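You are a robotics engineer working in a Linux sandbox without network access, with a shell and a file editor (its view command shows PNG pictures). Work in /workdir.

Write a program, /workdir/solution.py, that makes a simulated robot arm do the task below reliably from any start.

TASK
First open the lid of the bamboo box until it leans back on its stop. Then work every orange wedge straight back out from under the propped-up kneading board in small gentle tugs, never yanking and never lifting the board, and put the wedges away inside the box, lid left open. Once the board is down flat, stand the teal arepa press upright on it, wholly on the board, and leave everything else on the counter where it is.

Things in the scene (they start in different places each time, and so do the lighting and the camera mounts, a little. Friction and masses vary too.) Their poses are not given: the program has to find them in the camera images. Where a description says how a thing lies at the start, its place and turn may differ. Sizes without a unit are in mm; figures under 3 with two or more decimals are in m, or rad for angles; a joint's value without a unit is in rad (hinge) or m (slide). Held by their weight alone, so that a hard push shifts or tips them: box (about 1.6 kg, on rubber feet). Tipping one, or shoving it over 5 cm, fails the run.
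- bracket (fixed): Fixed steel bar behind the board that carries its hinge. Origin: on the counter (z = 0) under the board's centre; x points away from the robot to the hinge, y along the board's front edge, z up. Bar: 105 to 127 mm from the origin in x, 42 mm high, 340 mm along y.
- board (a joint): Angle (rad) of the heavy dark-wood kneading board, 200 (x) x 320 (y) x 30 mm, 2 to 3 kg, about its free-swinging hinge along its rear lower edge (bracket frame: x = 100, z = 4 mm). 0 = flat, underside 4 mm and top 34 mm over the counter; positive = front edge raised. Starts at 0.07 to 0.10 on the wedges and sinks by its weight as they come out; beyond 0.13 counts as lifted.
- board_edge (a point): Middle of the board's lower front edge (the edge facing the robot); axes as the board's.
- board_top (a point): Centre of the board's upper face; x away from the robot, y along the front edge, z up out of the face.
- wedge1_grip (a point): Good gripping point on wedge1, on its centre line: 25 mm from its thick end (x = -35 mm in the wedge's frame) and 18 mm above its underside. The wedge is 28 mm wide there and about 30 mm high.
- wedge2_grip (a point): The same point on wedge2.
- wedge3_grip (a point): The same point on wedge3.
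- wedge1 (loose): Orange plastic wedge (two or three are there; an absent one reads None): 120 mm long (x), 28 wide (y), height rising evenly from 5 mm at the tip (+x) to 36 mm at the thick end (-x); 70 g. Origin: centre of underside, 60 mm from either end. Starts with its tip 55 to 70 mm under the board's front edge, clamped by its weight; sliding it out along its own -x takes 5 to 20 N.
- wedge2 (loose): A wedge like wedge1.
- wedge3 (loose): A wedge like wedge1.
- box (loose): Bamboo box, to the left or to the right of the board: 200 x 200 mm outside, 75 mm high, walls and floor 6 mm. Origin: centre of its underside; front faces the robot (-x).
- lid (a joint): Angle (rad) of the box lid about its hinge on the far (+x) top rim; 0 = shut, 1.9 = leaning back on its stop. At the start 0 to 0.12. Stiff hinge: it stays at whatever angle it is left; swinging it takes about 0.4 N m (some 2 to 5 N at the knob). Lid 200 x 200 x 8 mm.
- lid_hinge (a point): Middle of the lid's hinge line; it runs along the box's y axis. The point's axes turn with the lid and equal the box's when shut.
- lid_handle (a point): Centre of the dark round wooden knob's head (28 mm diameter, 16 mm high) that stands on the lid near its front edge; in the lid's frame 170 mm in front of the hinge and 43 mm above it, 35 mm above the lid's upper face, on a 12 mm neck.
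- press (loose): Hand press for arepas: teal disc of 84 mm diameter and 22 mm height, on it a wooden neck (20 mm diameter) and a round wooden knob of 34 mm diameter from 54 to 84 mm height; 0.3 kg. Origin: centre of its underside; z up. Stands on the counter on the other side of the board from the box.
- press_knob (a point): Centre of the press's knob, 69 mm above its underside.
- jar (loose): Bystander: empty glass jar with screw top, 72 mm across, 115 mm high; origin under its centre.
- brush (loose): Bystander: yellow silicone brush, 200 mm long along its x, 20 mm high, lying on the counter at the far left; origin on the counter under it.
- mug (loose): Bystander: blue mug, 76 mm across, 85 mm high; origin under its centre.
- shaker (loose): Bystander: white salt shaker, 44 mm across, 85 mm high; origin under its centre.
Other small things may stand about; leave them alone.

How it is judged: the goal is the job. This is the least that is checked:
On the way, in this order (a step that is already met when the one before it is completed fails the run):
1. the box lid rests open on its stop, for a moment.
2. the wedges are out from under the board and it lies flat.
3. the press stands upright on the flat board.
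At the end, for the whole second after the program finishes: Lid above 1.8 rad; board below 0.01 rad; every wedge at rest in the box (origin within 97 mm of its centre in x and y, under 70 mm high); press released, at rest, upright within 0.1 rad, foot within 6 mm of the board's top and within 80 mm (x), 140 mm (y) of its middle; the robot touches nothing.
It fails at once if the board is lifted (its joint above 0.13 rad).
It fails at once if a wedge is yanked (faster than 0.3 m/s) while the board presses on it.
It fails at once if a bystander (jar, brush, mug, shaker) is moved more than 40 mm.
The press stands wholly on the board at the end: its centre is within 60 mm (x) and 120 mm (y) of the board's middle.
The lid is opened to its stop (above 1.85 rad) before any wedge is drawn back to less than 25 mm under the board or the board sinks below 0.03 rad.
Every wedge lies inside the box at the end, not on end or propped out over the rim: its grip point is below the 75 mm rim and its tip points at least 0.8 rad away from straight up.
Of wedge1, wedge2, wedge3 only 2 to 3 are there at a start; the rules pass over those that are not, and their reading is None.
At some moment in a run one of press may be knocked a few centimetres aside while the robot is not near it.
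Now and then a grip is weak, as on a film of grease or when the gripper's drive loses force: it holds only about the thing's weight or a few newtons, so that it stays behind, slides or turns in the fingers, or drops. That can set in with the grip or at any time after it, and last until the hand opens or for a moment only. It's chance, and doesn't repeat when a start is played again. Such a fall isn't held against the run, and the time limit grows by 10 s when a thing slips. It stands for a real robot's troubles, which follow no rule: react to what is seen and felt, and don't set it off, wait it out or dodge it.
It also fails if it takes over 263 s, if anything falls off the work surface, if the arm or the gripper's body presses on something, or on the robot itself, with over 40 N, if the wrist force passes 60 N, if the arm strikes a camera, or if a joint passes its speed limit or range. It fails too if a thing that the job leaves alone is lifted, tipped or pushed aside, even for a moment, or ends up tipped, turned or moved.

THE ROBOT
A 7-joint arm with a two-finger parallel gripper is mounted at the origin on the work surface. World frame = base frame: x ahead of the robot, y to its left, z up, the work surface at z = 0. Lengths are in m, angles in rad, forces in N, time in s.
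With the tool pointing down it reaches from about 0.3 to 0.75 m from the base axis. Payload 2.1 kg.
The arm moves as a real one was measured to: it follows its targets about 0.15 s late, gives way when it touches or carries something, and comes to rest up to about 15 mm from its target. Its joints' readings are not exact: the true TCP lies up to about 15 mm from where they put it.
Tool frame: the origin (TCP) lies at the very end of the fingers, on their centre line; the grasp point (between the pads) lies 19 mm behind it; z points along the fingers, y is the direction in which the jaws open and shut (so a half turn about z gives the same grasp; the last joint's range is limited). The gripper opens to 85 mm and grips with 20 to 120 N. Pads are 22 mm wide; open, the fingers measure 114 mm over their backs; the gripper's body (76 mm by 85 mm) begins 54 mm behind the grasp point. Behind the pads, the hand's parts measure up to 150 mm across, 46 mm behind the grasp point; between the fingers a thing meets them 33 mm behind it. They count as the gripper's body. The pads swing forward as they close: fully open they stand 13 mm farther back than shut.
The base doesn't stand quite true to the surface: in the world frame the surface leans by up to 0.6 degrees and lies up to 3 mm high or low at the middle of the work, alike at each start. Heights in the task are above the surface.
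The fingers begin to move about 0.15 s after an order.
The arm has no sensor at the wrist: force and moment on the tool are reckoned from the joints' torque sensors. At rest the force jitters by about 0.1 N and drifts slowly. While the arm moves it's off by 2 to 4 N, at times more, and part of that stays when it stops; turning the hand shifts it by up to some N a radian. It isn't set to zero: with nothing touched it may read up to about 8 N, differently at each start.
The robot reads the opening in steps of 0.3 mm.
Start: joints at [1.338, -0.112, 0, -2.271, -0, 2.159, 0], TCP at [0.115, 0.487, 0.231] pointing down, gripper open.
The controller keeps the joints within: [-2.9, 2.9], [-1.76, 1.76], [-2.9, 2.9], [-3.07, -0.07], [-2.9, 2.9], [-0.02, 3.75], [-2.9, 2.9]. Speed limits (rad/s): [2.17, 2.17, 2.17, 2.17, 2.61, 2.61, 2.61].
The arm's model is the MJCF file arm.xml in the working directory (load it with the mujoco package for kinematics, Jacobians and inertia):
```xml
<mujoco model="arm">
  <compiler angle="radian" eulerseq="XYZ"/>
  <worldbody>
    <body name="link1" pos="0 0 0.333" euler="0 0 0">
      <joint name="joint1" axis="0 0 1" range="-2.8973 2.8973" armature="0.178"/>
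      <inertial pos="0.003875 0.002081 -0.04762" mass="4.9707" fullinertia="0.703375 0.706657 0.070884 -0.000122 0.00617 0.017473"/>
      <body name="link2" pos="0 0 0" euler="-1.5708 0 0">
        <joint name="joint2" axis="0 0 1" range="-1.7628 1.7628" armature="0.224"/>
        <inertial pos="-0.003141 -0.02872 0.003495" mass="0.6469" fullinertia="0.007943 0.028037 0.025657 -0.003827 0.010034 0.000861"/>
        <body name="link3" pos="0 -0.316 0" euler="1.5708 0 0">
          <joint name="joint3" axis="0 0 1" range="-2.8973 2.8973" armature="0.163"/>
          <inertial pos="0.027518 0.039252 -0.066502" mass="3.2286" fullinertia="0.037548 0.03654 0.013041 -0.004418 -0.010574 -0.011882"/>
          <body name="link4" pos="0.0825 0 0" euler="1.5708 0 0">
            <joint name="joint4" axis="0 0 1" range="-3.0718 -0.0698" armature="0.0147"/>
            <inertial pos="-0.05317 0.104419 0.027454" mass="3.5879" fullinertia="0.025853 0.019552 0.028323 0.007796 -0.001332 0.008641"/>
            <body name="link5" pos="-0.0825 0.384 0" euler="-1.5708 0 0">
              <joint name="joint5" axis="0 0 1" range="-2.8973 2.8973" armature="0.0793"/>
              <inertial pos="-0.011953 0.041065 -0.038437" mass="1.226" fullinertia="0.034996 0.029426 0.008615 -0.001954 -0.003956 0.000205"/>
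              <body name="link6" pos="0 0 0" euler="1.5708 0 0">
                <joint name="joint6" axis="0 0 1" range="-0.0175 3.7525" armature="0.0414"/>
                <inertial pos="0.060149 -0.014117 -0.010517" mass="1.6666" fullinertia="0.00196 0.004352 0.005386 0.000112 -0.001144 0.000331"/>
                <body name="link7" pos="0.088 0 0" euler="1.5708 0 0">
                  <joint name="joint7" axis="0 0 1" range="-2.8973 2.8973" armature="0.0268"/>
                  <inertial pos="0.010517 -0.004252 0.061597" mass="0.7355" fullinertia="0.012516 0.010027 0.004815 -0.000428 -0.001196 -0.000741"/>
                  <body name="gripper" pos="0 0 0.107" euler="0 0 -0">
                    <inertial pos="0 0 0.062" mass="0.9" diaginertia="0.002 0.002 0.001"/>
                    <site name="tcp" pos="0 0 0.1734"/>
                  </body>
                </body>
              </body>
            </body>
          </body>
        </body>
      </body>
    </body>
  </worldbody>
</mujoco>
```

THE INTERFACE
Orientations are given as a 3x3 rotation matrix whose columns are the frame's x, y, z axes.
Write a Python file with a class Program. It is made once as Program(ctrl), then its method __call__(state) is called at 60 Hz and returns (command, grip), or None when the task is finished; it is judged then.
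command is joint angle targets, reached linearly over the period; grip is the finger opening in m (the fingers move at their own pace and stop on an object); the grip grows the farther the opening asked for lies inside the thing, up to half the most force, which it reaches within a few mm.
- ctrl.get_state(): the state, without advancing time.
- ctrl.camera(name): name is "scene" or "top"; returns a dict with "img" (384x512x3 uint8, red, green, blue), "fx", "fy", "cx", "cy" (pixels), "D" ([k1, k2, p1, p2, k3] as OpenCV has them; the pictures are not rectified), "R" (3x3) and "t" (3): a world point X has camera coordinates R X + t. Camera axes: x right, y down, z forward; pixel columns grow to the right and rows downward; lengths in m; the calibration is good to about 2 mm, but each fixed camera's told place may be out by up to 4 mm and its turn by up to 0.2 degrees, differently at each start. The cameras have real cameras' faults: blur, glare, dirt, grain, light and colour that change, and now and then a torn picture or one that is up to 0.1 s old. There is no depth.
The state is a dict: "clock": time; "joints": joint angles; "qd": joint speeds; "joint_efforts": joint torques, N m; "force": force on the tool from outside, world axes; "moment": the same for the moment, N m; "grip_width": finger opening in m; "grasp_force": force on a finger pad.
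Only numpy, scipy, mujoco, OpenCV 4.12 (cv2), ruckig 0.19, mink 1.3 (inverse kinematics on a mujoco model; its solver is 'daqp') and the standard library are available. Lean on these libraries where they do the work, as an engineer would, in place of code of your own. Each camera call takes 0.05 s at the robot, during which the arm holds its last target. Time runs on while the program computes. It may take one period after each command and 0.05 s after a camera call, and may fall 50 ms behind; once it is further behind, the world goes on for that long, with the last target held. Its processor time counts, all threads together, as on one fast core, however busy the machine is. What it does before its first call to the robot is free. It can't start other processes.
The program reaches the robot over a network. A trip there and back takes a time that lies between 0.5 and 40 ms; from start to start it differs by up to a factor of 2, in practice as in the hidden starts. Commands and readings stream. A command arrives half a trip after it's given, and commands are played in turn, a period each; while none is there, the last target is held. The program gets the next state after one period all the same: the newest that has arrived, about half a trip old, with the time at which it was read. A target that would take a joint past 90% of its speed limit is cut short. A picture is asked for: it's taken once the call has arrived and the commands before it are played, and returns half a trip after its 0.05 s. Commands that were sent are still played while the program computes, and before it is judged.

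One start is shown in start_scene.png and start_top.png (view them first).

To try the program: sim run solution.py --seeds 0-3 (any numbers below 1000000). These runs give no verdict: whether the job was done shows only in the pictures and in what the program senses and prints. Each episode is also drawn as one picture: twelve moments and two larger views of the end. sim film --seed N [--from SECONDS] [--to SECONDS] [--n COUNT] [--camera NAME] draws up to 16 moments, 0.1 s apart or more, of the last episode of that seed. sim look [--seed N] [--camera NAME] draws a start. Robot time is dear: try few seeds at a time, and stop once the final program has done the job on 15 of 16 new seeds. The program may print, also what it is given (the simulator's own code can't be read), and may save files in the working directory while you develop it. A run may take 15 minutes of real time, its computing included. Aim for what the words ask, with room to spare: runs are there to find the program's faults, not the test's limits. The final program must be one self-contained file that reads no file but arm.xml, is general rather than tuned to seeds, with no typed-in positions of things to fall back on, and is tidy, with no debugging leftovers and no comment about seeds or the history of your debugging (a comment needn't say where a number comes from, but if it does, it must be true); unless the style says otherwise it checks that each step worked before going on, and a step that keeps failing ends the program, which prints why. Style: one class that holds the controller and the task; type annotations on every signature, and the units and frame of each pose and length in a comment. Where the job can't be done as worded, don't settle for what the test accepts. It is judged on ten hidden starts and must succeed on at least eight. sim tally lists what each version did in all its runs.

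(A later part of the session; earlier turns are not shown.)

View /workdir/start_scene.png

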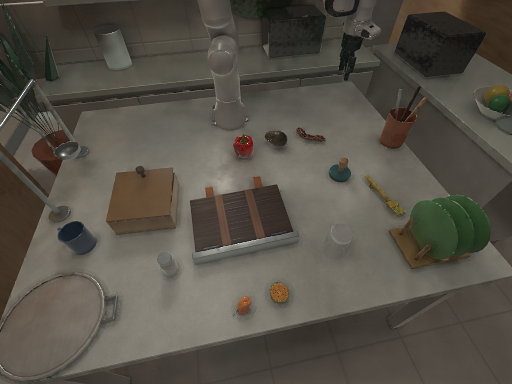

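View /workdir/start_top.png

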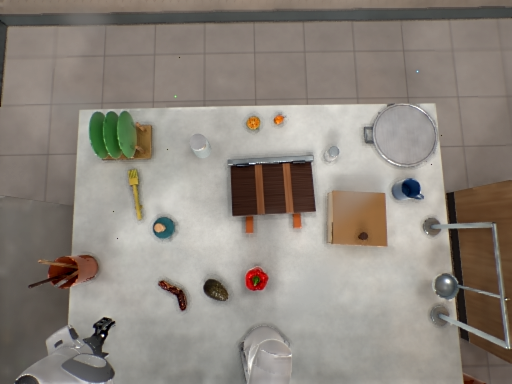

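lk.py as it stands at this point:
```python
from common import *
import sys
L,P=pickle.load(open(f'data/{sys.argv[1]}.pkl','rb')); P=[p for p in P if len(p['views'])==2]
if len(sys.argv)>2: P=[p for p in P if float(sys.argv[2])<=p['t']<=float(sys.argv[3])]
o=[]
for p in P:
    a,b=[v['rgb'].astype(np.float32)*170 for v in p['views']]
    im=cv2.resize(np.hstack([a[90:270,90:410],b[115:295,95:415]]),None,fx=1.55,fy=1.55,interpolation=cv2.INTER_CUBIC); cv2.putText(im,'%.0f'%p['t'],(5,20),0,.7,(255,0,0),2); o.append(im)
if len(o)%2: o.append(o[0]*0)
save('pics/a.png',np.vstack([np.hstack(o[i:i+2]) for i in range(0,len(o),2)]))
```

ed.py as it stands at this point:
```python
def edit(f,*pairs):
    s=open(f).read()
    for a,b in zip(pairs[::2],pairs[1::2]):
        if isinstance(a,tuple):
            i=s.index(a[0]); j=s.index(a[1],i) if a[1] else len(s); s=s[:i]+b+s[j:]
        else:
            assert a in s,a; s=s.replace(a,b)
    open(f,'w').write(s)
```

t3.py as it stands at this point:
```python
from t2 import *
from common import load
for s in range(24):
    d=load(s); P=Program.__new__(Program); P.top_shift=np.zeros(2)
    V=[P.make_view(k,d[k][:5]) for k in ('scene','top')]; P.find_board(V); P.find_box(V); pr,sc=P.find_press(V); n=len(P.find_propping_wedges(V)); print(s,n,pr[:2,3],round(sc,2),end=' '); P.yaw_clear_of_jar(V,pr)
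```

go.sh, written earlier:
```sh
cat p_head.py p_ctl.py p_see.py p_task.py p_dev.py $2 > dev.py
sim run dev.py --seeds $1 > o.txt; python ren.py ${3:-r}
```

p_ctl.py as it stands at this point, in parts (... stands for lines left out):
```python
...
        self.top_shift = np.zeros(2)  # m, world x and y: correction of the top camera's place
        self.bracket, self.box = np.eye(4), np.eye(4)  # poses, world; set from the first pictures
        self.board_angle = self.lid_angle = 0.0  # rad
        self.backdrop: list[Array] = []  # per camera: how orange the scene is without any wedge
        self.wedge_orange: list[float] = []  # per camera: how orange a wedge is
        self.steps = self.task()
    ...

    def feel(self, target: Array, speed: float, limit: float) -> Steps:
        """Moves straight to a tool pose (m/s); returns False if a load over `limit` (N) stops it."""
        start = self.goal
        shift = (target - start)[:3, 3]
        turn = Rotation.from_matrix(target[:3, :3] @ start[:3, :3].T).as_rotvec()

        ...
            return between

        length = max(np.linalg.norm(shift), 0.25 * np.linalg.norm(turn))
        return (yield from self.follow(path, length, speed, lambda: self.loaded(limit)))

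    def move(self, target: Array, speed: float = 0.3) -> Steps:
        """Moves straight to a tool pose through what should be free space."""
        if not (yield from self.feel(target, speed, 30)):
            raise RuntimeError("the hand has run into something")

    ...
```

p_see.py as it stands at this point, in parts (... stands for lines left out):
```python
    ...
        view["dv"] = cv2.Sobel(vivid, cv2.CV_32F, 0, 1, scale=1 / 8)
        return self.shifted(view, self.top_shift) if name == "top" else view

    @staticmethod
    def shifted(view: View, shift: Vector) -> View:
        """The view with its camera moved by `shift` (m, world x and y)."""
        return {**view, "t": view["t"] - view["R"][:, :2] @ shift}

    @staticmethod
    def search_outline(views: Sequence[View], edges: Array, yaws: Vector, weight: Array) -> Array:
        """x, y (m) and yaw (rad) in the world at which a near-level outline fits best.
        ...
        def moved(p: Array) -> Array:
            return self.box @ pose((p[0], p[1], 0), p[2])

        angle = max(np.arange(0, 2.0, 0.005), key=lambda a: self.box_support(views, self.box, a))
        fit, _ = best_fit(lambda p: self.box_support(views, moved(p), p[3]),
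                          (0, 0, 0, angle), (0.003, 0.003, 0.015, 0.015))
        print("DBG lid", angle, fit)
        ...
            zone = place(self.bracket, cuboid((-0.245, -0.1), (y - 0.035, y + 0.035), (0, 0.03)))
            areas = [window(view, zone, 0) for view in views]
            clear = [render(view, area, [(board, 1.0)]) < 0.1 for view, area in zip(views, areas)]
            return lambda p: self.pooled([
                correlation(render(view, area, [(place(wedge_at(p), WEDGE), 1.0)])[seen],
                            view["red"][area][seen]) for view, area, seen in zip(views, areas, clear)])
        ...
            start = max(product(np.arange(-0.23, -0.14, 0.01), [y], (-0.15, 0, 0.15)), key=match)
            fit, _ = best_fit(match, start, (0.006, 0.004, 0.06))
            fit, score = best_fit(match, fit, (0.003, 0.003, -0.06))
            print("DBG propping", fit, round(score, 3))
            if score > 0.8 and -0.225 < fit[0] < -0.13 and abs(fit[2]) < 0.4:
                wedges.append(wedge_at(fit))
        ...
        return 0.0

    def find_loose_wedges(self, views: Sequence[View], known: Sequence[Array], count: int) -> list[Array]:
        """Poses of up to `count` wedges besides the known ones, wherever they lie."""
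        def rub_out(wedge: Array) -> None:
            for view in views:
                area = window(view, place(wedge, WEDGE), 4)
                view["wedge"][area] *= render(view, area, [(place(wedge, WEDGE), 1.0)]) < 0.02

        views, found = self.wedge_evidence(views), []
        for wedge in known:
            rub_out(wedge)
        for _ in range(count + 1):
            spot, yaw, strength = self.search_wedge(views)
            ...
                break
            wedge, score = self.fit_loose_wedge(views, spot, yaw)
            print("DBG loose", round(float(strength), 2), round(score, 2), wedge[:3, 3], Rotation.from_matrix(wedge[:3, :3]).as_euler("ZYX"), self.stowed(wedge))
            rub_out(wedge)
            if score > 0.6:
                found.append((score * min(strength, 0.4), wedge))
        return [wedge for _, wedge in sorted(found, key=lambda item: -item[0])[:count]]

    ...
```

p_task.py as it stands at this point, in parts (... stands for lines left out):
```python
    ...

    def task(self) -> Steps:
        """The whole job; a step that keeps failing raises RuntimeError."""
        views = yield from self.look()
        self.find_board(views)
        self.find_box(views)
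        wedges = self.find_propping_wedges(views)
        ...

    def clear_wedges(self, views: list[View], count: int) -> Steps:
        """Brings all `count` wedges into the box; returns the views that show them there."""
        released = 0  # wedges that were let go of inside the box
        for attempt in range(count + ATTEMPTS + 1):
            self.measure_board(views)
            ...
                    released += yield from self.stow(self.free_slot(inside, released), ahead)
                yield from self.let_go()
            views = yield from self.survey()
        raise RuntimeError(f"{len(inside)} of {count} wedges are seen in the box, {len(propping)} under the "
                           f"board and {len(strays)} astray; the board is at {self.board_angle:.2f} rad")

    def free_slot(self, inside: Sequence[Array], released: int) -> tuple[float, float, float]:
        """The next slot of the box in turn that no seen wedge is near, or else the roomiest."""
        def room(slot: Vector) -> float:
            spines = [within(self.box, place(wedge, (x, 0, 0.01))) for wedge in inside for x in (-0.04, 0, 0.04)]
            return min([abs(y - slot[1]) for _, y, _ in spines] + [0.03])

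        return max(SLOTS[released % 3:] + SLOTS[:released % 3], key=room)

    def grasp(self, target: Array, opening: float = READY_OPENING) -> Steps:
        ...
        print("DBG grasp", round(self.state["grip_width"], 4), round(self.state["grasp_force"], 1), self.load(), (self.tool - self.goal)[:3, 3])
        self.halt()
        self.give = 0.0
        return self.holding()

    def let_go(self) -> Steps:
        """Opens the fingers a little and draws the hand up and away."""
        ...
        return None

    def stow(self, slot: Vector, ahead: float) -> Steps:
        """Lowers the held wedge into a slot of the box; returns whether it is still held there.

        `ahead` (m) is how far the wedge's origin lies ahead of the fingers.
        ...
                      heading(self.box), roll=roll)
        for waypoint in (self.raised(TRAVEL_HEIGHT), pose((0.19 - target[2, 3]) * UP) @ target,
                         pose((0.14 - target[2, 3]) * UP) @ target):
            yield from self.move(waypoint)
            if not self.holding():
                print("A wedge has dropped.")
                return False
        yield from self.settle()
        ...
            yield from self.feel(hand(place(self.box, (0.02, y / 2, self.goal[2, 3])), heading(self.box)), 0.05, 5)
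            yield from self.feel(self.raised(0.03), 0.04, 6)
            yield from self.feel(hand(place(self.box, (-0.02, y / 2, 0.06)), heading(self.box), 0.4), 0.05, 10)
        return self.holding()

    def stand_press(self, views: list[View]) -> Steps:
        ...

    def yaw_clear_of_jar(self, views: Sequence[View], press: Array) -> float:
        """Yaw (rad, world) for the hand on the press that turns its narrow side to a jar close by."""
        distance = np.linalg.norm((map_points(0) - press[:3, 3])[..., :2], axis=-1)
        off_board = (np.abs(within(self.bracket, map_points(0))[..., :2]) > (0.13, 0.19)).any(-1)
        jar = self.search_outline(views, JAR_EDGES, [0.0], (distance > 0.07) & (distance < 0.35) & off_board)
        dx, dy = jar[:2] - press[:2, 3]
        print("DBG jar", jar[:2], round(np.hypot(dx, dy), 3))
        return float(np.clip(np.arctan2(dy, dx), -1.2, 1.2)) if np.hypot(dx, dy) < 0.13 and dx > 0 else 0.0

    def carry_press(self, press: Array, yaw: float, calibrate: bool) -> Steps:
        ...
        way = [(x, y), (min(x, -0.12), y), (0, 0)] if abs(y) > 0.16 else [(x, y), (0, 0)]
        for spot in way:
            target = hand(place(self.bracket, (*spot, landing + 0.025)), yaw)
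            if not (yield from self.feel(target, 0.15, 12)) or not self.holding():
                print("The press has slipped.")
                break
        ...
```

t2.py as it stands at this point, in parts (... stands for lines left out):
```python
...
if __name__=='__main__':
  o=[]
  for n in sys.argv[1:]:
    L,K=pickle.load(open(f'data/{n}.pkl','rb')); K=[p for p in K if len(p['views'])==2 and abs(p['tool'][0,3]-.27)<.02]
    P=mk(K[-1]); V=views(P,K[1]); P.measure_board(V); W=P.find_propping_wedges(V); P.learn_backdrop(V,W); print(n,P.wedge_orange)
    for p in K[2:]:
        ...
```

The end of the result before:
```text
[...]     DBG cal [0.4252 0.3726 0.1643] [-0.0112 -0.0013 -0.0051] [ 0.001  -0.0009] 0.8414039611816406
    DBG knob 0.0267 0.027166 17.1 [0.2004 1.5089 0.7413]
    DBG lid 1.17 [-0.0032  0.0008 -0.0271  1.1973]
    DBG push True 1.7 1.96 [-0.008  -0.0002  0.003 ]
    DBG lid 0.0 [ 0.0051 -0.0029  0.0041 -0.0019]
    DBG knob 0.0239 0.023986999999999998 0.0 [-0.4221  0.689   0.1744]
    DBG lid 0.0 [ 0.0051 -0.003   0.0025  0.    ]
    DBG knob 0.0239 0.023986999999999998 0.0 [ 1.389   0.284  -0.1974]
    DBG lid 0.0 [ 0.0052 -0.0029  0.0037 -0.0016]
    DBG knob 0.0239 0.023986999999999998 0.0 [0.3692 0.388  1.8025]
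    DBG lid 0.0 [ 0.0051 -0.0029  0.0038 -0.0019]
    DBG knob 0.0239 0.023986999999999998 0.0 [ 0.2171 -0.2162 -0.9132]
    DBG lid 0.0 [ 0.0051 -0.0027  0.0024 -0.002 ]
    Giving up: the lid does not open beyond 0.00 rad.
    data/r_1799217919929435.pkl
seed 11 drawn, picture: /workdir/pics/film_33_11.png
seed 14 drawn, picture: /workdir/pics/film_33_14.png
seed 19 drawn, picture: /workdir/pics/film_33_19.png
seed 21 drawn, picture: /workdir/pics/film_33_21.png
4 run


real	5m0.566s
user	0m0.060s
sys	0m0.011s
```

```bash
cd /workdir; python lk.py r11 0 160; cp pics/a.png pics/b.png;  python lk.py r21 0 70; cp pics/a.png pics/c.png; python lk.py r14 90 150; python -c "
import cv2,numpy as np
cv2.imwrite('pics/a.png',np.vstack([cv2.imread('pics/c.png'),cv2.imread('pics/a.png')]))"
```

View /workdir/pics/b.png

View /workdir/pics/a.png

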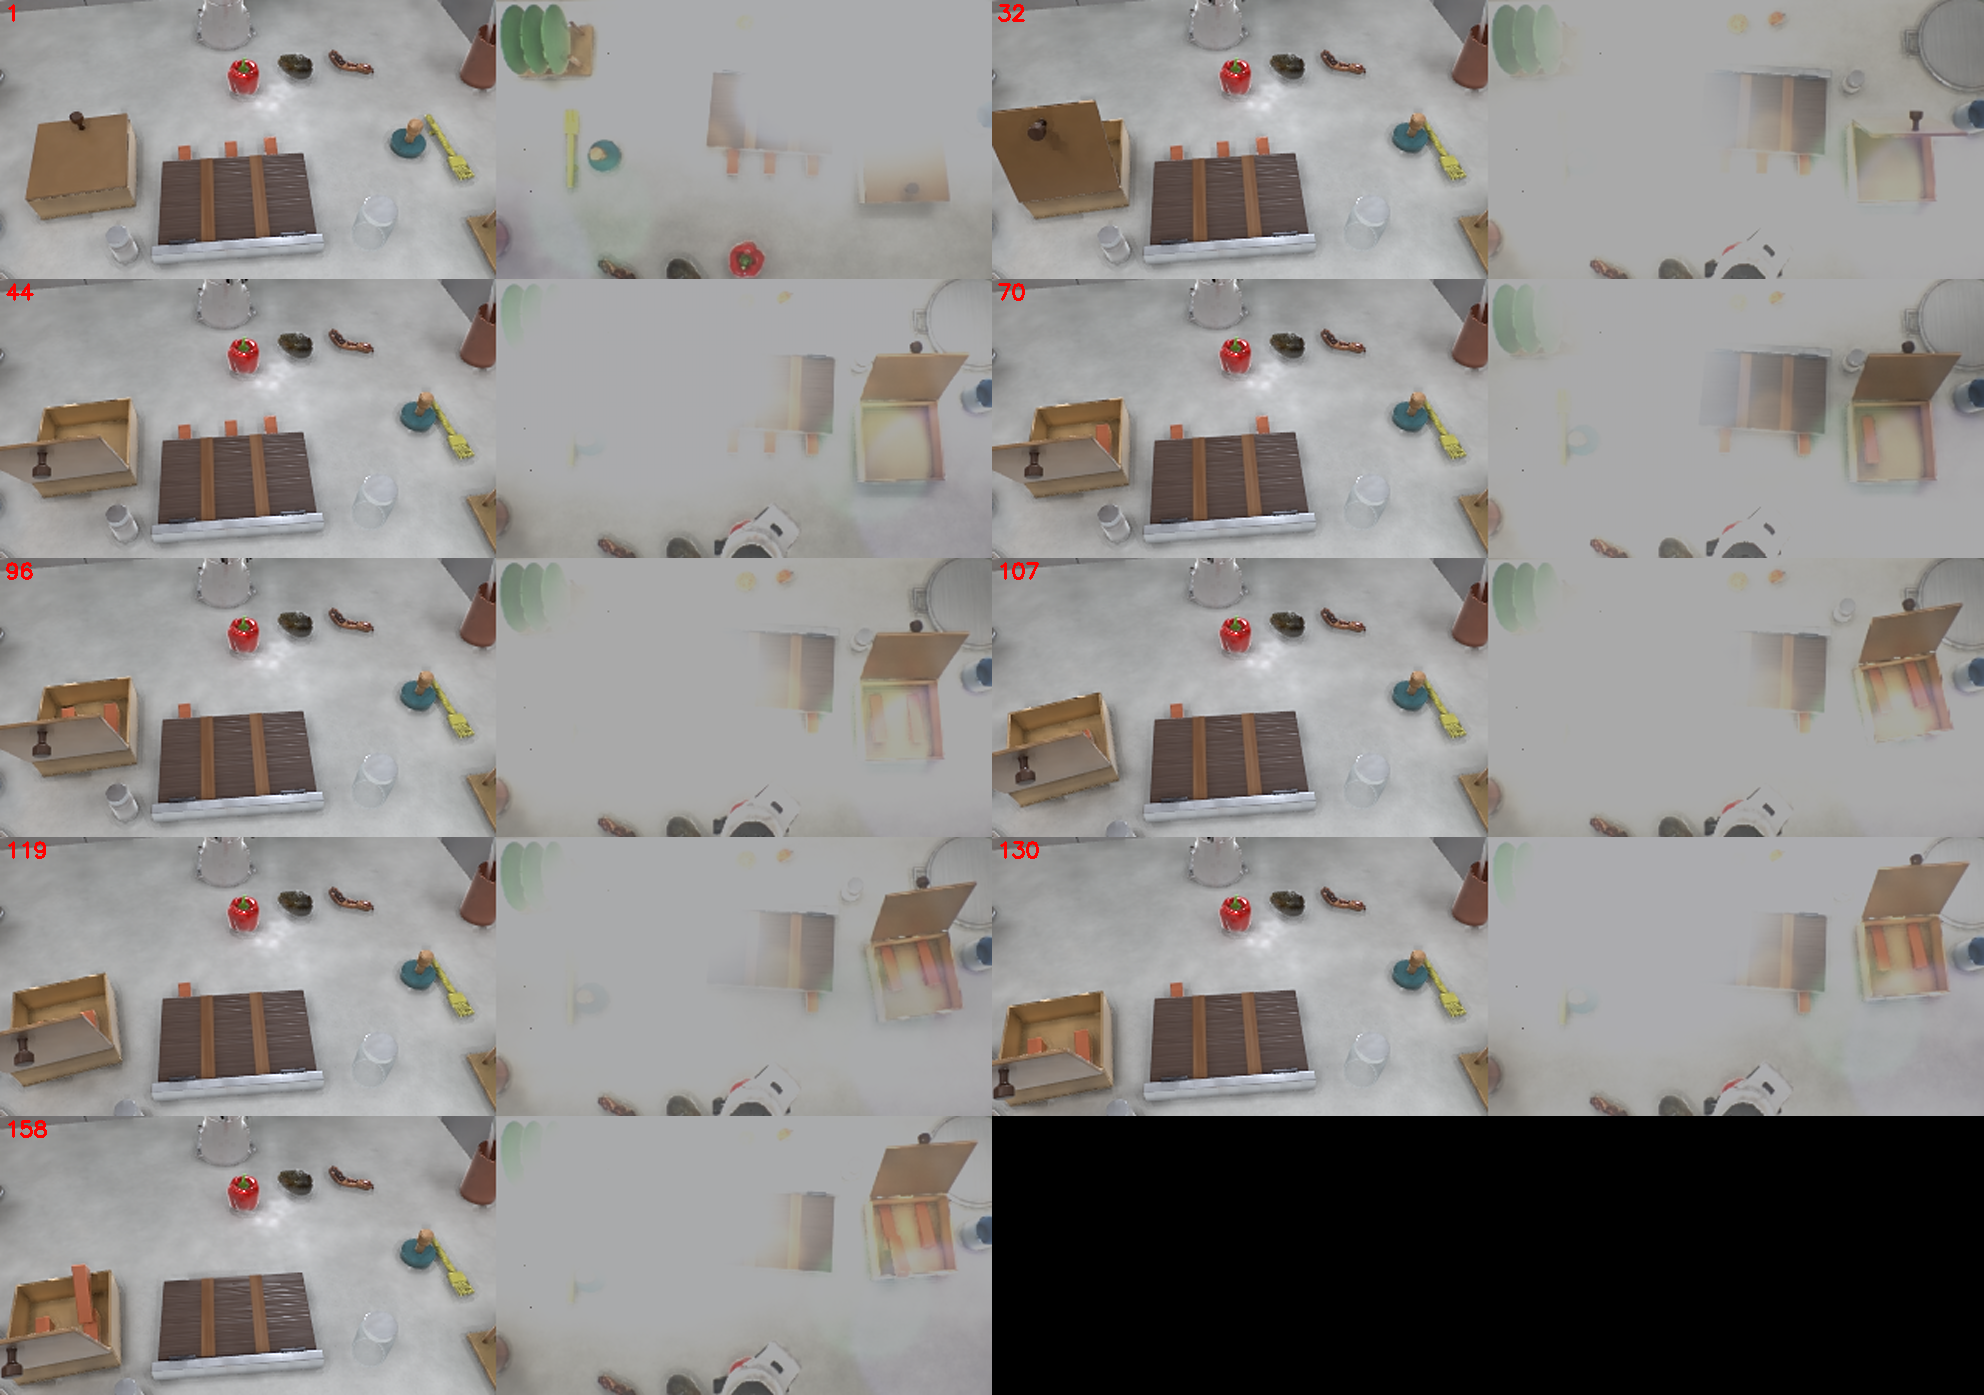

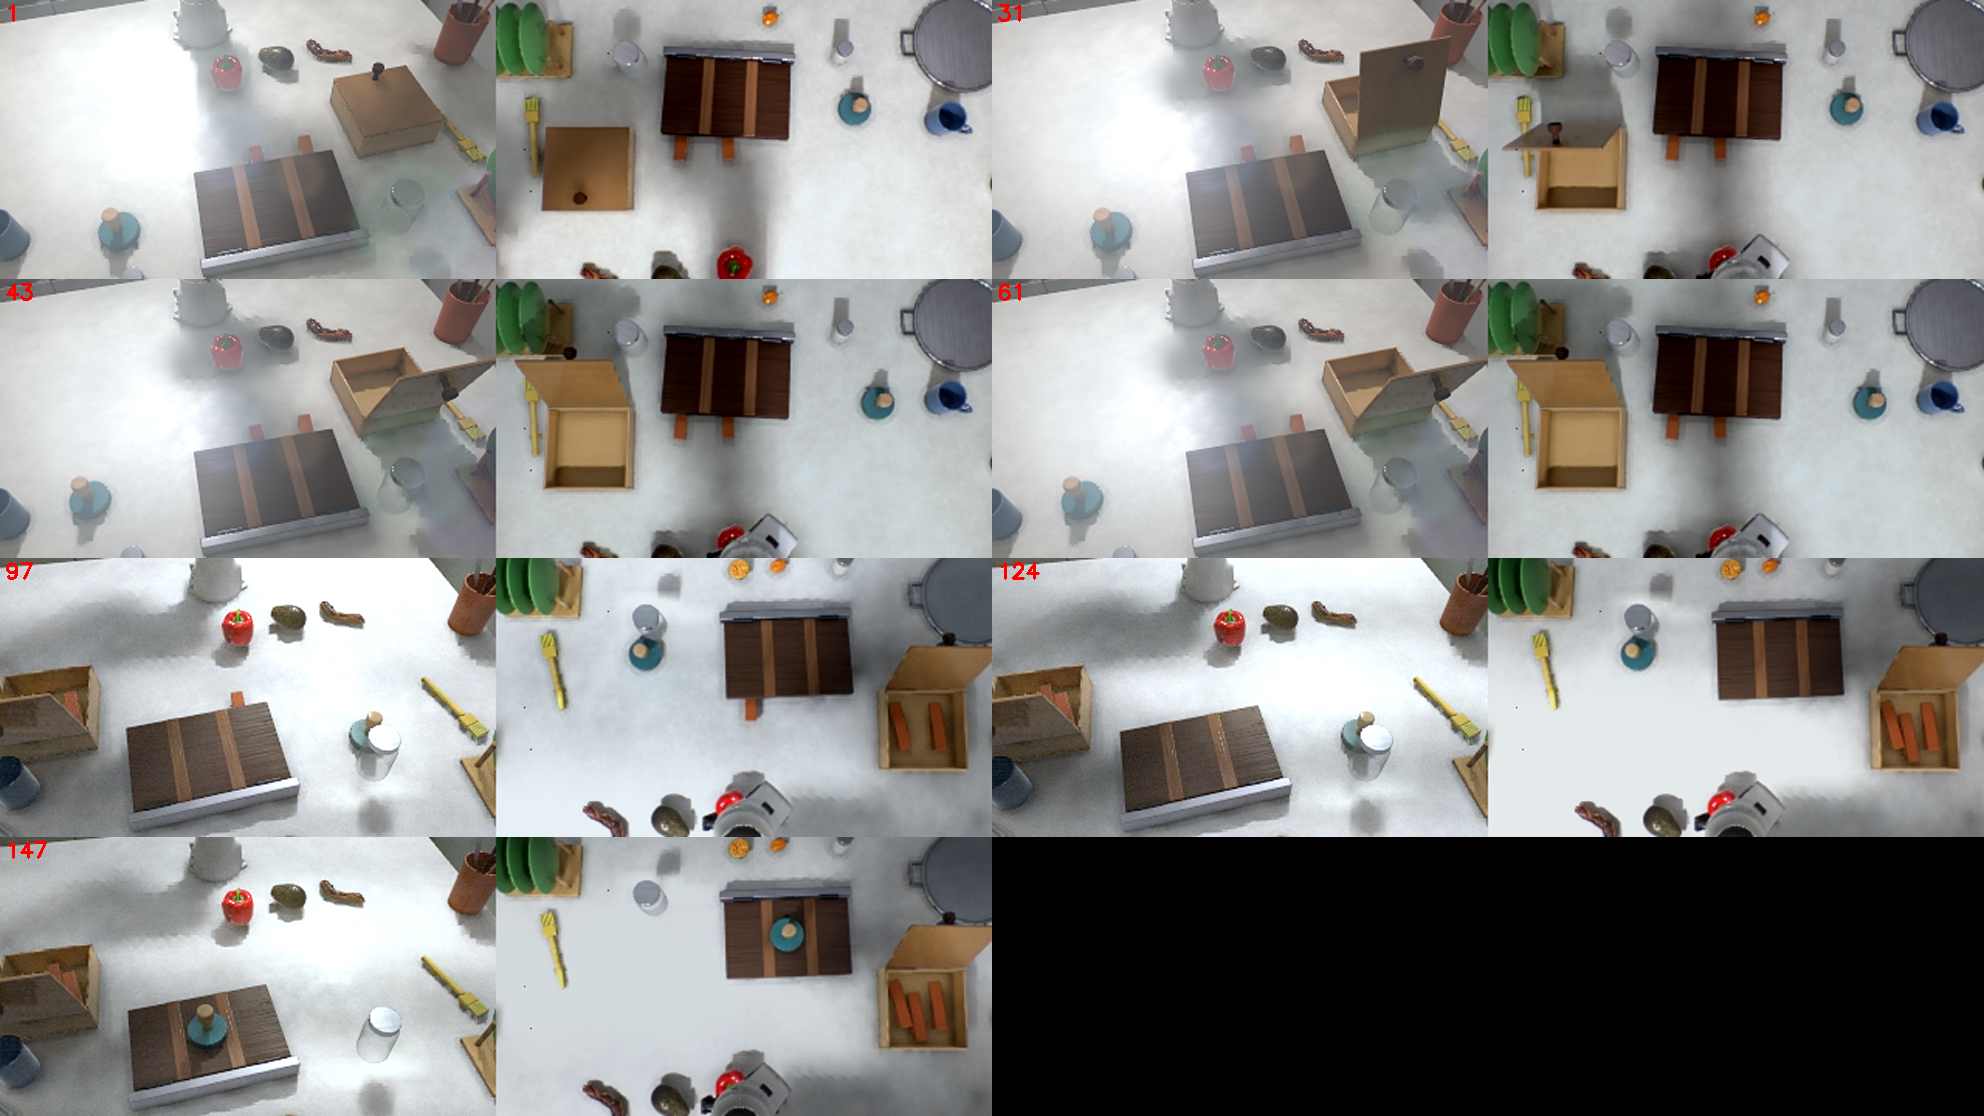

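```bash
cd /workdir; python - <<'E'
from ed import edit
edit('p_ctl.py','''        self.backdrop: list''','''        self.first_views: list[View] = []
        self.backdrop: list''',"self.feel(target, speed, 30)","self.feel(target, speed, 25)")
edit('p_see.py',
('    @staticmethod\n    def search_outline','    @staticmethod\n    def wood_map'),'''    @staticmethod
    def outline_maps(view: View, edges: Array, yaws: Vector) -> Array:
        """For each yaw (rad), a bird's-eye map of how well a near-level outline (m) fits there."""
        flat = cv2.GaussianBlur(birds_eye(view, "rgb", edges[..., 2].mean()), (0, 0), 1.0)
        dx, dy = cv2.Sobel(flat, cv2.CV_32F, 0, 1), cv2.Sobel(flat, cv2.CV_32F, 1, 0)
        strength = np.array([np.sqrt(np.linalg.norm(dx * np.cos(normal) + dy * np.sin(normal), axis=2))
                             for normal in np.arange(8) * np.pi / 8], np.float32)
        reach = int(np.linalg.norm(edges[..., :2], axis=-1).max() / MAP_CELL) + 2
        rows, columns = flat.shape[:2]
        layers = [np.pad(cv2.GaussianBlur(layer, (0, 0), 1.0), reach)
                  for layer in strength - np.roll(strength, 4, 0)]
        scores = np.zeros((len(yaws), rows, columns), np.float32)
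        for score, yaw in zip(scores, yaws):
            for start, end in place(pose(yaw=yaw), edges):
                row, column = np.rint((start + end)[:2] / 2 / MAP_CELL).astype(int) + reach
                normal = round(np.arctan2(end[0] - start[0], start[1] - end[1]) * 8 / np.pi) % 8
                score += layers[normal][row:row + rows, column:column + columns]
        return scores

    def search_outline(self, views: Sequence[View], edges: Array, yaws: Vector, weight: Array) -> Array:
        """x, y (m) and yaw (rad) in the world at which a near-level outline fits best.

        `weight` is a bird's-eye map of how likely each place is.
        """
        scores = weight * sum(self.outline_maps(view, edges, yaws) for view in views)
        turn, row, column = np.unravel_index(np.argmax(scores), scores.shape)
        return np.array([*map_points(0)[row, column, :2], yaws[turn]])

''',
'''        angle = max(np.arange(0, 2.0, 0.005), key=lambda a: self.box_support(views, self.box, a))
''','''        def support(angle: float) -> float:
            return self.box_support(views, self.box, angle)

        # The bare rim looks much like a shut lid, so edges that were there at the start count less.
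        rough = max(np.arange(max(self.lid_angle - 0.2, 0), 2.0, 0.01),
                    key=lambda a: support(a) - 0.6 * self.box_support(self.first_views, self.box, a))
        angle = max(rough + np.arange(-0.04, 0.041, 0.004), key=support)
''',
'''            return lambda p: self.pooled([''','''            return lambda p: -0.2 * p[2] ** 2 + self.pooled([''',
'''        def rub_out(wedge: Array) -> None:
            for view in views:
                area = window(view, place(wedge, WEDGE), 4)
                view["wedge"][area] *= render(view, area, [(place(wedge, WEDGE), 1.0)]) < 0.02
''','''        def rub_out(corners: Array) -> None:
            for view in views:
                area = window(view, corners, 4)
                view["wedge"][area] *= render(view, area, [(corners, 1.0)]) < 0.02
''',
'''        for wedge in known:
''','''        rub_out(place(hinged_lid(self.box, self.lid_angle), LID_SOLID))
        for wedge in known:
''',"rub_out(wedge)","rub_out(place(wedge, WEDGE))",
"if score > 0.6:\n                found","if score > (0.55 if self.stowed(wedge) else 0.7):\n                found",
('''                found.append((score * min''','    @staticmethod\n    def search_wedge'),'''                found.append((score * min(strength, 0.6), wedge))
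        return [wedge for _, wedge in sorted(found, key=lambda item: -item[0])]

''','''"""Poses of up to `count` wedges besides the known ones, wherever they lie."""''','''"""Poses of the wedges besides the known ones, the clearest first; `count` are expected."""''',
'''    @staticmethod
    def find_fingers''','''    def find_jar(self, views: Sequence[View], press: Array) -> Array:
        """The likeliest place (m, world) of the jar near the press."""
        points = map_points(0)
        distance = np.linalg.norm((points - press[:3, 3])[..., :2], axis=-1)
        off_board = (np.abs(within(self.bracket, points)[..., :2]) > (0.16, 0.2)).any(-1)
        scores = np.min([self.outline_maps(view, JAR_EDGES, [0.0])[0] for view in views], axis=0)
        scores *= (distance > 0.07) & (distance < 0.35) & off_board
        return points[np.unravel_index(np.argmax(scores), scores.shape)]

    @staticmethod
    def find_fingers''')
edit('p_task.py',"        views = yield from self.look()\n        self.find_board","        views = self.first_views = yield from self.look()\n        self.find_board",
('        released = 0  #','        raise RuntimeError(f"{len(inside)}'),'''        laid = fallen = 0  # wedges set down on the box's floor, and wedges that left the hand above it
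        for attempt in range(count + ATTEMPTS + 1):
            self.measure_board(views)
            propping = self.find_propping_wedges(views)
            drawn = count - len(propping)
            loose = self.find_loose_wedges(views, propping, drawn) if drawn > 0 else []
            inside = [wedge for wedge in loose if self.stowed(wedge)]
            # Glare can mimic a wedge, so a stray is believed only while one is unaccounted for.
            strays = [wedge for wedge in loose[:drawn] if not self.stowed(wedge) and laid < drawn]
            print("DBG round", round(self.state["clock"], 1), len(propping), len(inside), len(strays), laid, fallen, round(self.board_angle, 3))
            if not propping and not strays:
                if max(len(inside), laid + fallen) >= count and self.board_angle < 0.02:
                    return views
            elif attempt < count + ATTEMPTS:
                if strays:
                    ahead = yield from self.pick_stray(strays[0], attempt)
                else:
                    ahead = yield from self.tug_out(propping[0])
                if ahead is not None:
                    if (yield from self.stow(self.free_slot(inside, laid), ahead)):
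                        laid += 1
                    elif self.ground(self.tool[:3, 3]) == BOX_FLOOR:
                        fallen += 1
                yield from self.let_go()
            views = yield from self.survey()
''',
"released: int)","laid: int)","SLOTS[released % 3:] + SLOTS[:released % 3]","SLOTS[laid % 3:] + SLOTS[:laid % 3]",
"returns whether it is still held there.","returns whether it came down to the floor.",
'''            yield from self.move(waypoint)
            if not self.holding():
                print("A wedge has dropped.")''','''            if not (yield from self.feel(waypoint, 0.3, 15, carrying=True)):
                print("A wedge has dropped or caught on the way.")''',
'''0.05, 10)
        return self.holding()''','''0.05, 10)
        return self.holding() and self.tool[2, 3] < target[2, 3] + 0.015''',
('        distance = np.linalg.norm((map_points(0) - press','        return float(np.clip'),'''        dx, dy, _ = self.find_jar(views, press) - press[:3, 3]
        print("DBG jar", press[:2, 3] + (dx, dy), round(np.hypot(dx, dy), 3))
''',
"if not (yield from self.feel(target, 0.15, 12)) or not self.holding():","if not (yield from self.feel(target, 0.15, 12, carrying=True)):")
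edit('p_ctl.py',('    def feel(','        start = self.goal\n'),'''    def feel(self, target: Array, speed: float, limit: float, carrying: bool = False) -> Steps:
        """Moves straight to a tool pose at `speed` (m/s).

        Stops and returns False at a load over `limit` (N), or if a thing it is carrying is lost.
        """
''',"        return (yield from self.follow(path, length, speed, lambda: self.loaded(limit)))",'''        return (yield from self.follow(path, length, speed,
                                       lambda: self.loaded(limit) or (carrying and not self.holding())))''')
E
python t3.py | grep -v propping | awk '{print}' | cut -c1-80; cat > t4.py <<'E'
from t2 import *
for n in sys.argv[1:]:
    L,K=pickle.load(open(f'data/{n}.pkl','rb')); K=[p for p in K if len(p['views'])==2]
    for p in K[:3]:
        P=mk(K[1]); P.first_views=views(P,K[0]); P.first_views[1]=P.shifted(P.first_views[1],K[1]['shift']); P.lid_angle=0; print(n,end=' '); P.measure_lid(views(P,p) if p is not K[0] else P.first_views)
E
python t4.py r1 r2 r11 r14 r19 r21
cat > inj.py <<'E'

_Dev = Program
class Program(_Dev):
    """Test only: opens the fingers briefly at set moments, to exercise the recoveries."""
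    n = 0; until = -1; t_hold = None
    def __call__(s, st):
        r = super().__call__(st)
        if r is None: return r
        t = st['clock']; held = s.opening == 0 and st['grasp_force'] > 30 and st['grip_width'] > .01
        s.t_hold = (s.t_hold or t) if held else None
        p = s.tool[:3, 3]; b = within(s.bracket, p); bx = within(s.box, p); press = st['grip_width'] > .031
        A = [(lambda: t - s.t_hold > 1.5, 1.3), (lambda: p[2] > .17, .5), (lambda: p[2] > .15 and abs(bx[1]) < .10, .5), (lambda: press and abs(b[1]) < .2, .5)]
        B = [(lambda: t - s.t_hold > 1.0, 3.5), (lambda: p[2] > .15 and abs(bx[1]) < .22, .5), (lambda: .1 < p[2] < .13 and abs(bx[1]) < .08, .5), (lambda: press and abs(b[1]) < .17, .5)]
        plan = A if s.box[1, 3] > 0 else B
        if held and press: s.n = max(s.n, 3)
        if held and t > s.until + 6 and s.n < len(plan) and plan[s.n][0]():
            s.until = t + plan[s.n][1]; s.w_inj = st['grip_width'] + .004; print('INJECT', s.n, round(t, 1)); s.n += 1
        return (r[0], s.w_inj) if t < s.until else r
E
time sh go.sh 21,6,0,8 inj.py i | grep -v -e 'DBG cal' -e 'DBG propping'
```

```text
0 2 [ 0.439 -0.376] 0.95 DBG jar [ 0.58 -0.48] 0.175
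1 3 [ 0.561 -0.264] 0.96 DBG jar [ 0.288 -0.06 ] 0.341
2 2 [ 0.5   -0.251] 0.91 DBG jar [ 0.568 -0.22 ] 0.075
3 3 [ 0.514 -0.45 ] 0.95 DBG jar [ 0.58 -0.56] 0.129
4 3 [ 0.541 -0.257] 0.96 DBG jar [ 0.56 -0.52] 0.264
5 3 [ 0.587 -0.374] 0.96 DBG jar [ 0.564 -0.5  ] 0.128
6 3 [0.429 0.391] 0.93 DBG jar [0.764 0.292] 0.349
7 3 [ 0.484 -0.397] 0.96 DBG jar [ 0.616 -0.524] 0.183
8 2 [0.532 0.385] 0.94 DBG jar [0.72 0.24] 0.238
9 3 [ 0.467 -0.285] 0.96 DBG jar [ 0.54  -0.528] 0.253
10 2 [0.47  0.405] 0.95 DBG jar [0.736 0.272] 0.297
11 3 [0.508 0.392] 0.93 DBG jar [0.736 0.58 ] 0.296
12 2 [ 0.62  -0.228] 0.97 DBG jar [ 0.7   -0.492] 0.276
13 3 [ 0.637 -0.263] 0.95 DBG jar [ 0.72  -0.244] 0.085
14 3 [0.622 0.309] 0.89 DBG jar [0.704 0.24 ] 0.107
15 2 [0.633 0.335] 0.86 DBG jar [0.74  0.296] 0.114
16 3 [ 0.578 -0.313] 0.95 DBG jar [ 0.592 -0.48 ] 0.167
17 2 [ 0.567 -0.36 ] 0.96 DBG jar [ 0.572 -0.512] 0.152
18 3 [0.472 0.388] 0.88 DBG jar [0.744 0.224] 0.318
19 3 [0.596 0.332] 0.94 DBG jar [0.76  0.264] 0.178
20 2 [0.496 0.235] 0.97 DBG jar [0.728 0.208] 0.234
21 2 [ 0.635 -0.295] 0.94 DBG jar [ 0.612 -0.504] 0.21
22 3 [ 0.661 -0.242] 0.86 DBG jar [ 0.592 -0.5  ] 0.267
23 2 [ 0.504 -0.387] 0.93 DBG jar [ 0.596 -0.52 ] 0.162
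r1 DBG lid 0.11399999999999996 [0.    0.    0.    0.113]
r1 DBG lid 1.25 [ 0.003 -0.    -0.019  1.235]
r1 DBG lid 1.8960000000000001 [ 0.003 -0.001 -0.025  1.878]
r2 DBG lid 0.09599999999999997 [ 0.    -0.    -0.001  0.097]
r2 DBG lid 1.204 [-0.002  0.002 -0.021  1.216]
r2 DBG lid 1.8940000000000001 [-0.002 -0.    -0.006  1.906]
r11 DBG lid 0.029999999999999964 [-0.    0.   -0.    0.03]
r11 DBG lid 1.234 [-0.002  0.002 -0.012  1.246]
r11 DBG lid 1.9000000000000001 [-0.001  0.001  0.001  1.902]
r14 DBG lid 0.013999999999999962 [ 0.     0.    -0.     0.015]
r14 DBG lid 1.244 [-0.001  0.001 -0.02   1.247]
r14 DBG lid 1.9040000000000001 [ 0.001  0.    -0.016  1.9  ]
r19 DBG lid 0.039999999999999966 [-0.     0.    -0.001  0.038]
r19 DBG lid 1.216 [-0.001  0.002 -0.006  1.229]
r19 DBG lid 1.9040000000000001 [-0.002  0.002  0.     1.913]
r21 DBG lid 0.03599999999999997 [-0.     0.     0.001  0.036]
r21 DBG lid 1.17 [-0.003  0.001 -0.027  1.195]
r21 DBG lid 1.84 [-0.002 -0.001 -0.031  1.86 ]
seed 21: ran (85.13 s, 1.85 s of it while the program computed)
  peaks (forces smoothed over 0.04 s; joint_speed as a share of its limit): {'wrist_N': 9.85, 'joint_speed': 0.48}
  printed:
    DBG knob 0.0267 0.027166 17.6 [-0.3429  1.4913  0.6978]
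    DBG lid 1.184 [-0.0034  0.0009 -0.028   1.2072]
    DBG push True 1.7 2.15 [-0.0078 -0.0004  0.003 ]
    DBG lid 1.8400000000000007 [-0.0025 -0.0007 -0.0301  1.8609]
    DBG push True 1.7 1.85 [-0.0075 -0.0001  0.0038]
    DBG lid 1.840000000000001 [-0.0025 -0.0006 -0.0303  1.861 ]
    DBG push True 1.7 1.97 [-0.0079 -0.      0.0026]
    DBG lid 1.8400000000000012 [-0.0025 -0.0007 -0.0295  1.8609]
    DBG push True 1.7 1.76 [-0.0078  0.      0.0029]
    DBG lid 1.8400000000000014 [-0.0026 -0.0006 -0.0294  1.8613]
    DBG push True 1.7 1.76 [-0.008   0.0005  0.0025]
    DBG lid 1.8400000000000016 [-0.0025 -0.0006 -0.0301  1.8611]
    Giving up: the lid does not open beyond 1.84 rad.
    data/r_1799218262521162.pkl
seed 6: ran (188.18 s, 5.55 s of it while the program computed)
  peaks (forces smoothed over 0.04 s; joint_speed as a share of its limit): {'wrist_N': 29.56, 'joint_speed': 0.55}
  printed:
    DBG knob 0.0267 0.027166 18.2 [-0.4228 -0.327   0.8739]
    DBG lid 1.248 [-0.0006  0.0015  0.0074  1.2519]
    DBG push True 1.7 1.84 [-0.0001 -0.0005  0.0016]
    DBG lid 1.8780000000000008 [-0.0009  0.0001  0.0155  1.9001]
    DBG round 45.0 3 0 0 0 0 0.069
    DBG grasp 0.0269 60.5 [-0.5824 -0.3419  1.1102] [ 0.0014 -0.0001 -0.0004]
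    INJECT 0 52.4
    A wedge stayed behind.
    DBG round 60.8 3 0 0 0 0 0.069
    DBG grasp 0.0269 61.6 [ 2.998   1.135  -0.9835] [ 0.0018 -0.0005 -0.0007]
    DBG lag -0.004
    INJECT 1 76.0
    A wedge has dropped or caught on the way.
    DBG loose 1.02 0.96 [ 0.5087 -0.1871  0.    ] [0.1455 0.     0.    ] False
    DBG round 81.0 2 0 1 0 1 0.066
    Picking up a stray wedge.
    DBG grasp 0.0263 61.9 [ 1.2929 -0.3888 -1.2284] [ 0.0011 -0.0004  0.0001]
    INJECT 2 92.5
    DBG stow 0.0067 -0.0 1.4
    DBG loose 0.95 0.88 [ 0.5527 -0.3001  0.006 ] [-0.0833  0.      0.    ] True
    DBG round 99.5 2 1 0 0 2 0.069
    DBG grasp 0.0272 60.6 [-0.6581 -0.7127 -0.0591] [ 0.0002 -0.0001 -0.002 ]
    DBG lag -0.002
    DBG stow -0.0025 0.0272 60.9
    DBG loose 0.85 0.87 [ 0.5523 -0.2998  0.006 ] [-0.0621  0.      0.    ] True
    DBG loose 0.76 0.87 [ 0.5259 -0.4077  0.006 ] [-0.1118  0.      0.    ] True
    DBG round 126.0 1 2 0 1 2 0.036
    DBG grasp 0.0269 60.2 [-0.3116 -0.3206 -2.2175] [-0.0001 -0.0007 -0.0014]
    DBG lag -0.004
    DBG stow -0.0028 0.0269 60.1
    DBG loose 0.91 0.87 [ 0.5524 -0.3     0.006 ] [-0.0857  0.      0.    ] True
    DBG loose 0.75 0.84 [ 0.5032 -0.3579  0.006 ] [-0.0933  0.      0.    ] True
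    DBG loose 0.74 0.87 [ 0.5249 -0.4089  0.006 ] [-0.0597  0.      0.    ] True
    DBG round 150.2 0 3 0 2 2 -0.015
    DBG press 150.2 [-0.2493  0.4526  0.    ] 0.92
    DBG jar [0.252 0.2  ] 0.291
    DBG grasp 0.0327 60.1 [ 0.6643 -0.4278  0.3141] [-0.0005 -0.0004  0.0006]
    INJECT 3 163.6
    DBG down True 0.0299
    DBG press 171.1 [-0.0107  0.0016  0.034 ] 0.83
    DBG jar [0.764 0.292] 0.333
    DBG grasp 0.0327 60.4 [ 0.4338 -0.5931 -0.3994] [ 0.0021 -0.0004  0.0001]
    DBG down True 0.0003
    DBG press 186.3 [0.0014 0.0019 0.034 ] 0.83
    Done: lid on its stop, wedges in the box, press on the flat board.
    data/r_1799218383316409.pkl
seed 0: ran (171.75 s, 5.31 s of it while the program computed)
  peaks (forces smoothed over 0.04 s; joint_speed as a share of its limit): {'wrist_N': 29.17, 'joint_speed': 0.53}
  printed:
    DBG knob 0.0267 0.027166 17.9 [-0.4227  1.8043  0.1179]
    DBG lid 1.186 [-0.0028  0.0017 -0.0257  1.1984]
    DBG push True 1.7 2.37 [-0.0037 -0.0011  0.0028]
    DBG lid 1.9460000000000008 [-0.0036 -0.0002 -0.0135  1.9567]
    DBG round 43.2 2 0 0 0 0 0.078
    DBG grasp 0.0269 63.0 [ 0.8746  0.1608 -2.124 ] [-0.0002  0.0007 -0.0006]
    INJECT 0 50.9
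    DBG lag 0.024
    A wedge slid in the fingers.
    DBG round 60.2 2 0 0 0 0 0.078
    DBG grasp 0.0269 61.8 [ 0.4524  0.0864 -1.0218] [ 0.0007 -0.0001 -0.0013]
    DBG lag 0.03
    A wedge slid in the fingers.
    DBG loose 1.16 0.96 [ 0.4342 -0.2003  0.    ] [-0.0492  0.      0.    ] False
    DBG round 77.3 1 0 1 0 0 -0.0
    Picking up a stray wedge.
    DBG grasp 0.0263 63.3 [ 0.2665 -1.1324 -0.9687] [ 0.0005 -0.0004  0.0006]
    INJECT 1 85.4
    A wedge has dropped or caught on the way.
    DBG loose 1.18 0.94 [ 0.4442 -0.1807  0.    ] [-0.1836  0.      0.    ] False
    DBG round 89.9 1 0 1 0 0 -0.0
    Picking up a stray wedge.
    DBG grasp 0.0266 61.3 [ 1.0566 -0.4624  1.3988] [0.0005 0.0001 0.001 ]
    INJECT 2 99.9
    A wedge has dropped or caught on the way.
    DBG loose 0.7 0.76 [0.5067 0.2677 0.02  ] [-0.2854  0.      1.5708] True
    DBG round 104.7 1 1 0 0 1 -0.0
    DBG grasp 0.0269 59.2 [ 1.6594 -0.8552 -1.9353] [0.0005 0.0003 0.0005]
    DBG lag 0.038
    A wedge slid in the fingers.
    DBG loose 1.16 0.96 [ 0.4427 -0.1012  0.    ] [0.0016 0.     0.    ] False
    DBG loose 0.68 0.76 [0.5068 0.2679 0.02  ] [-0.2718  0.      1.5708] True
    DBG round 117.7 0 1 1 0 1 -0.006
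    Picking up a stray wedge.
    DBG grasp 0.0263 63.2 [ 0.1214 -1.1484 -1.556 ] [ 0.0005 -0.0002  0.0012]
    DBG stow 0.0056 0.026 65.4
    DBG loose 1.03 0.88 [0.4863 0.1837 0.006 ] [0.0998 0.     0.    ] True
    DBG loose 0.72 0.77 [0.5067 0.2674 0.02  ] [-0.279   0.      1.5708] True
    DBG round 136.5 0 2 0 1 1 -0.006
    DBG press 136.5 [-0.1385 -0.3182  0.    ] 0.95
    DBG jar [ 0.58 -0.48] 0.138
    DBG grasp 0.0327 60.1 [-0.6586  0.4237  0.4149] [-0.0001  0.0007  0.0011]
    INJECT 3 148.2
    DBG down True 0.0299
    DBG press 155.7 [-0.0067  0.0002  0.034 ] 0.82
    DBG jar [0.448 0.156] 0.316
    DBG grasp 0.0327 60.2 [ 0.9786 -0.4922  0.7672] [ 0.0021 -0.0007  0.0001]
    DBG down True 0.0001
    DBG press 169.9 [-0.0011 -0.0006  0.034 ] 0.82
    Done: lid on its stop, wedges in the box, press on the flat board.
    data/r_1799218370731909.pkl
seed 8: ran (123.89 s, 4.67 s of it while the program computed)
  peaks (forces smoothed over 0.04 s; joint_speed as a share of its limit): {'wrist_N': 33.27, 'joint_speed': 0.55}
  printed:
    DBG knob 0.0267 0.027166 17.6 [-1.5309  0.8478  3.1939]
    DBG lid 1.234 [-0.001   0.0007  0.0092  1.2406]
    DBG push True 1.7 2.14 [0.0009 0.0007 0.0009]
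    DBG lid 1.8840000000000008 [-0.003  -0.0004  0.0007  1.9032]
    DBG round 46.0 2 0 0 0 0 0.057
    DBG grasp 0.0269 59.8 [0.6257 0.2333 0.4892] [0.0008 0.0001 0.001 ]
    INJECT 0 53.0
    A wedge stayed behind.
    DBG round 61.2 2 0 0 0 0 0.057
    DBG grasp 0.0269 61.3 [ 1.2183 -1.2879 -1.1376] [0.0002 0.0002 0.0004]
    DBG lag 0.0
    INJECT 1 75.8
    A wedge has dropped or caught on the way.
    DBG loose 0.97 0.92 [ 0.4353 -0.2679  0.    ] [-0.1486  0.      0.    ] False
    DBG loose 0.17 0.17 [ 0.5274 -0.3056  0.02  ] [2.9385 0.     1.5708] False
    DBG round 80.8 1 0 1 0 1 0.03
    Picking up a stray wedge.
    DBG grasp 0.0327 49.3 [2.2055 3.4279 3.4716] [0.005  0.0071 0.0009]
    A wedge has dropped or caught on the way.
    DBG loose 1.08 0.95 [ 0.4397 -0.2282  0.    ] [-0.3049  0.      0.    ] False
    DBG round 93.5 1 0 1 0 1 0.03
    Picking up a stray wedge.
    DBG blocked [-0.0001  0.0005  0.066 ]
    DBG loose 1.04 0.96 [ 0.4398 -0.2281  0.    ] [-0.2998  0.      0.    ] False
    DBG loose 0.2 0.54 [0.6387 0.0809 0.0484] [-1.3655  0.     -1.5708] False
    DBG round 102.7 1 0 1 0 1 0.03
    Picking up a stray wedge.
    DBG blocked [-0.0017  0.0007  0.0596]
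    DBG loose 1.15 0.97 [ 0.4389 -0.2276  0.    ] [-0.2962  0.      0.    ] False
    DBG loose 0.17 0.54 [0.658  0.1136 0.0484] [ 1.6522  0.     -1.5708] False
    DBG round 112.1 1 0 1 0 1 0.03
    Picking up a stray wedge.
    DBG blocked [0.0008 0.0001 0.0643]
    DBG loose 1.13 0.97 [ 0.439  -0.2278  0.    ] [-0.2948  0.      0.    ] False
    DBG round 120.8 1 0 1 0 1 0.03
    Giving up: 0 of 2 wedges are seen in the box, 1 under the board and 1 astray; the board is at 0.03 rad.
    data/r_1799218309851929.pkl
seed 0 drawn, picture: /workdir/pics/film_37_0.png
seed 6 drawn, picture: /workdir/pics/film_37_6.png
seed 8 drawn, picture: /workdir/pics/film_37_8.png
seed 21 drawn, picture: /workdir/pics/film_37_21.png
4 run


real	4m25.530s
user	0m0.051s
sys	0m0.019s
```

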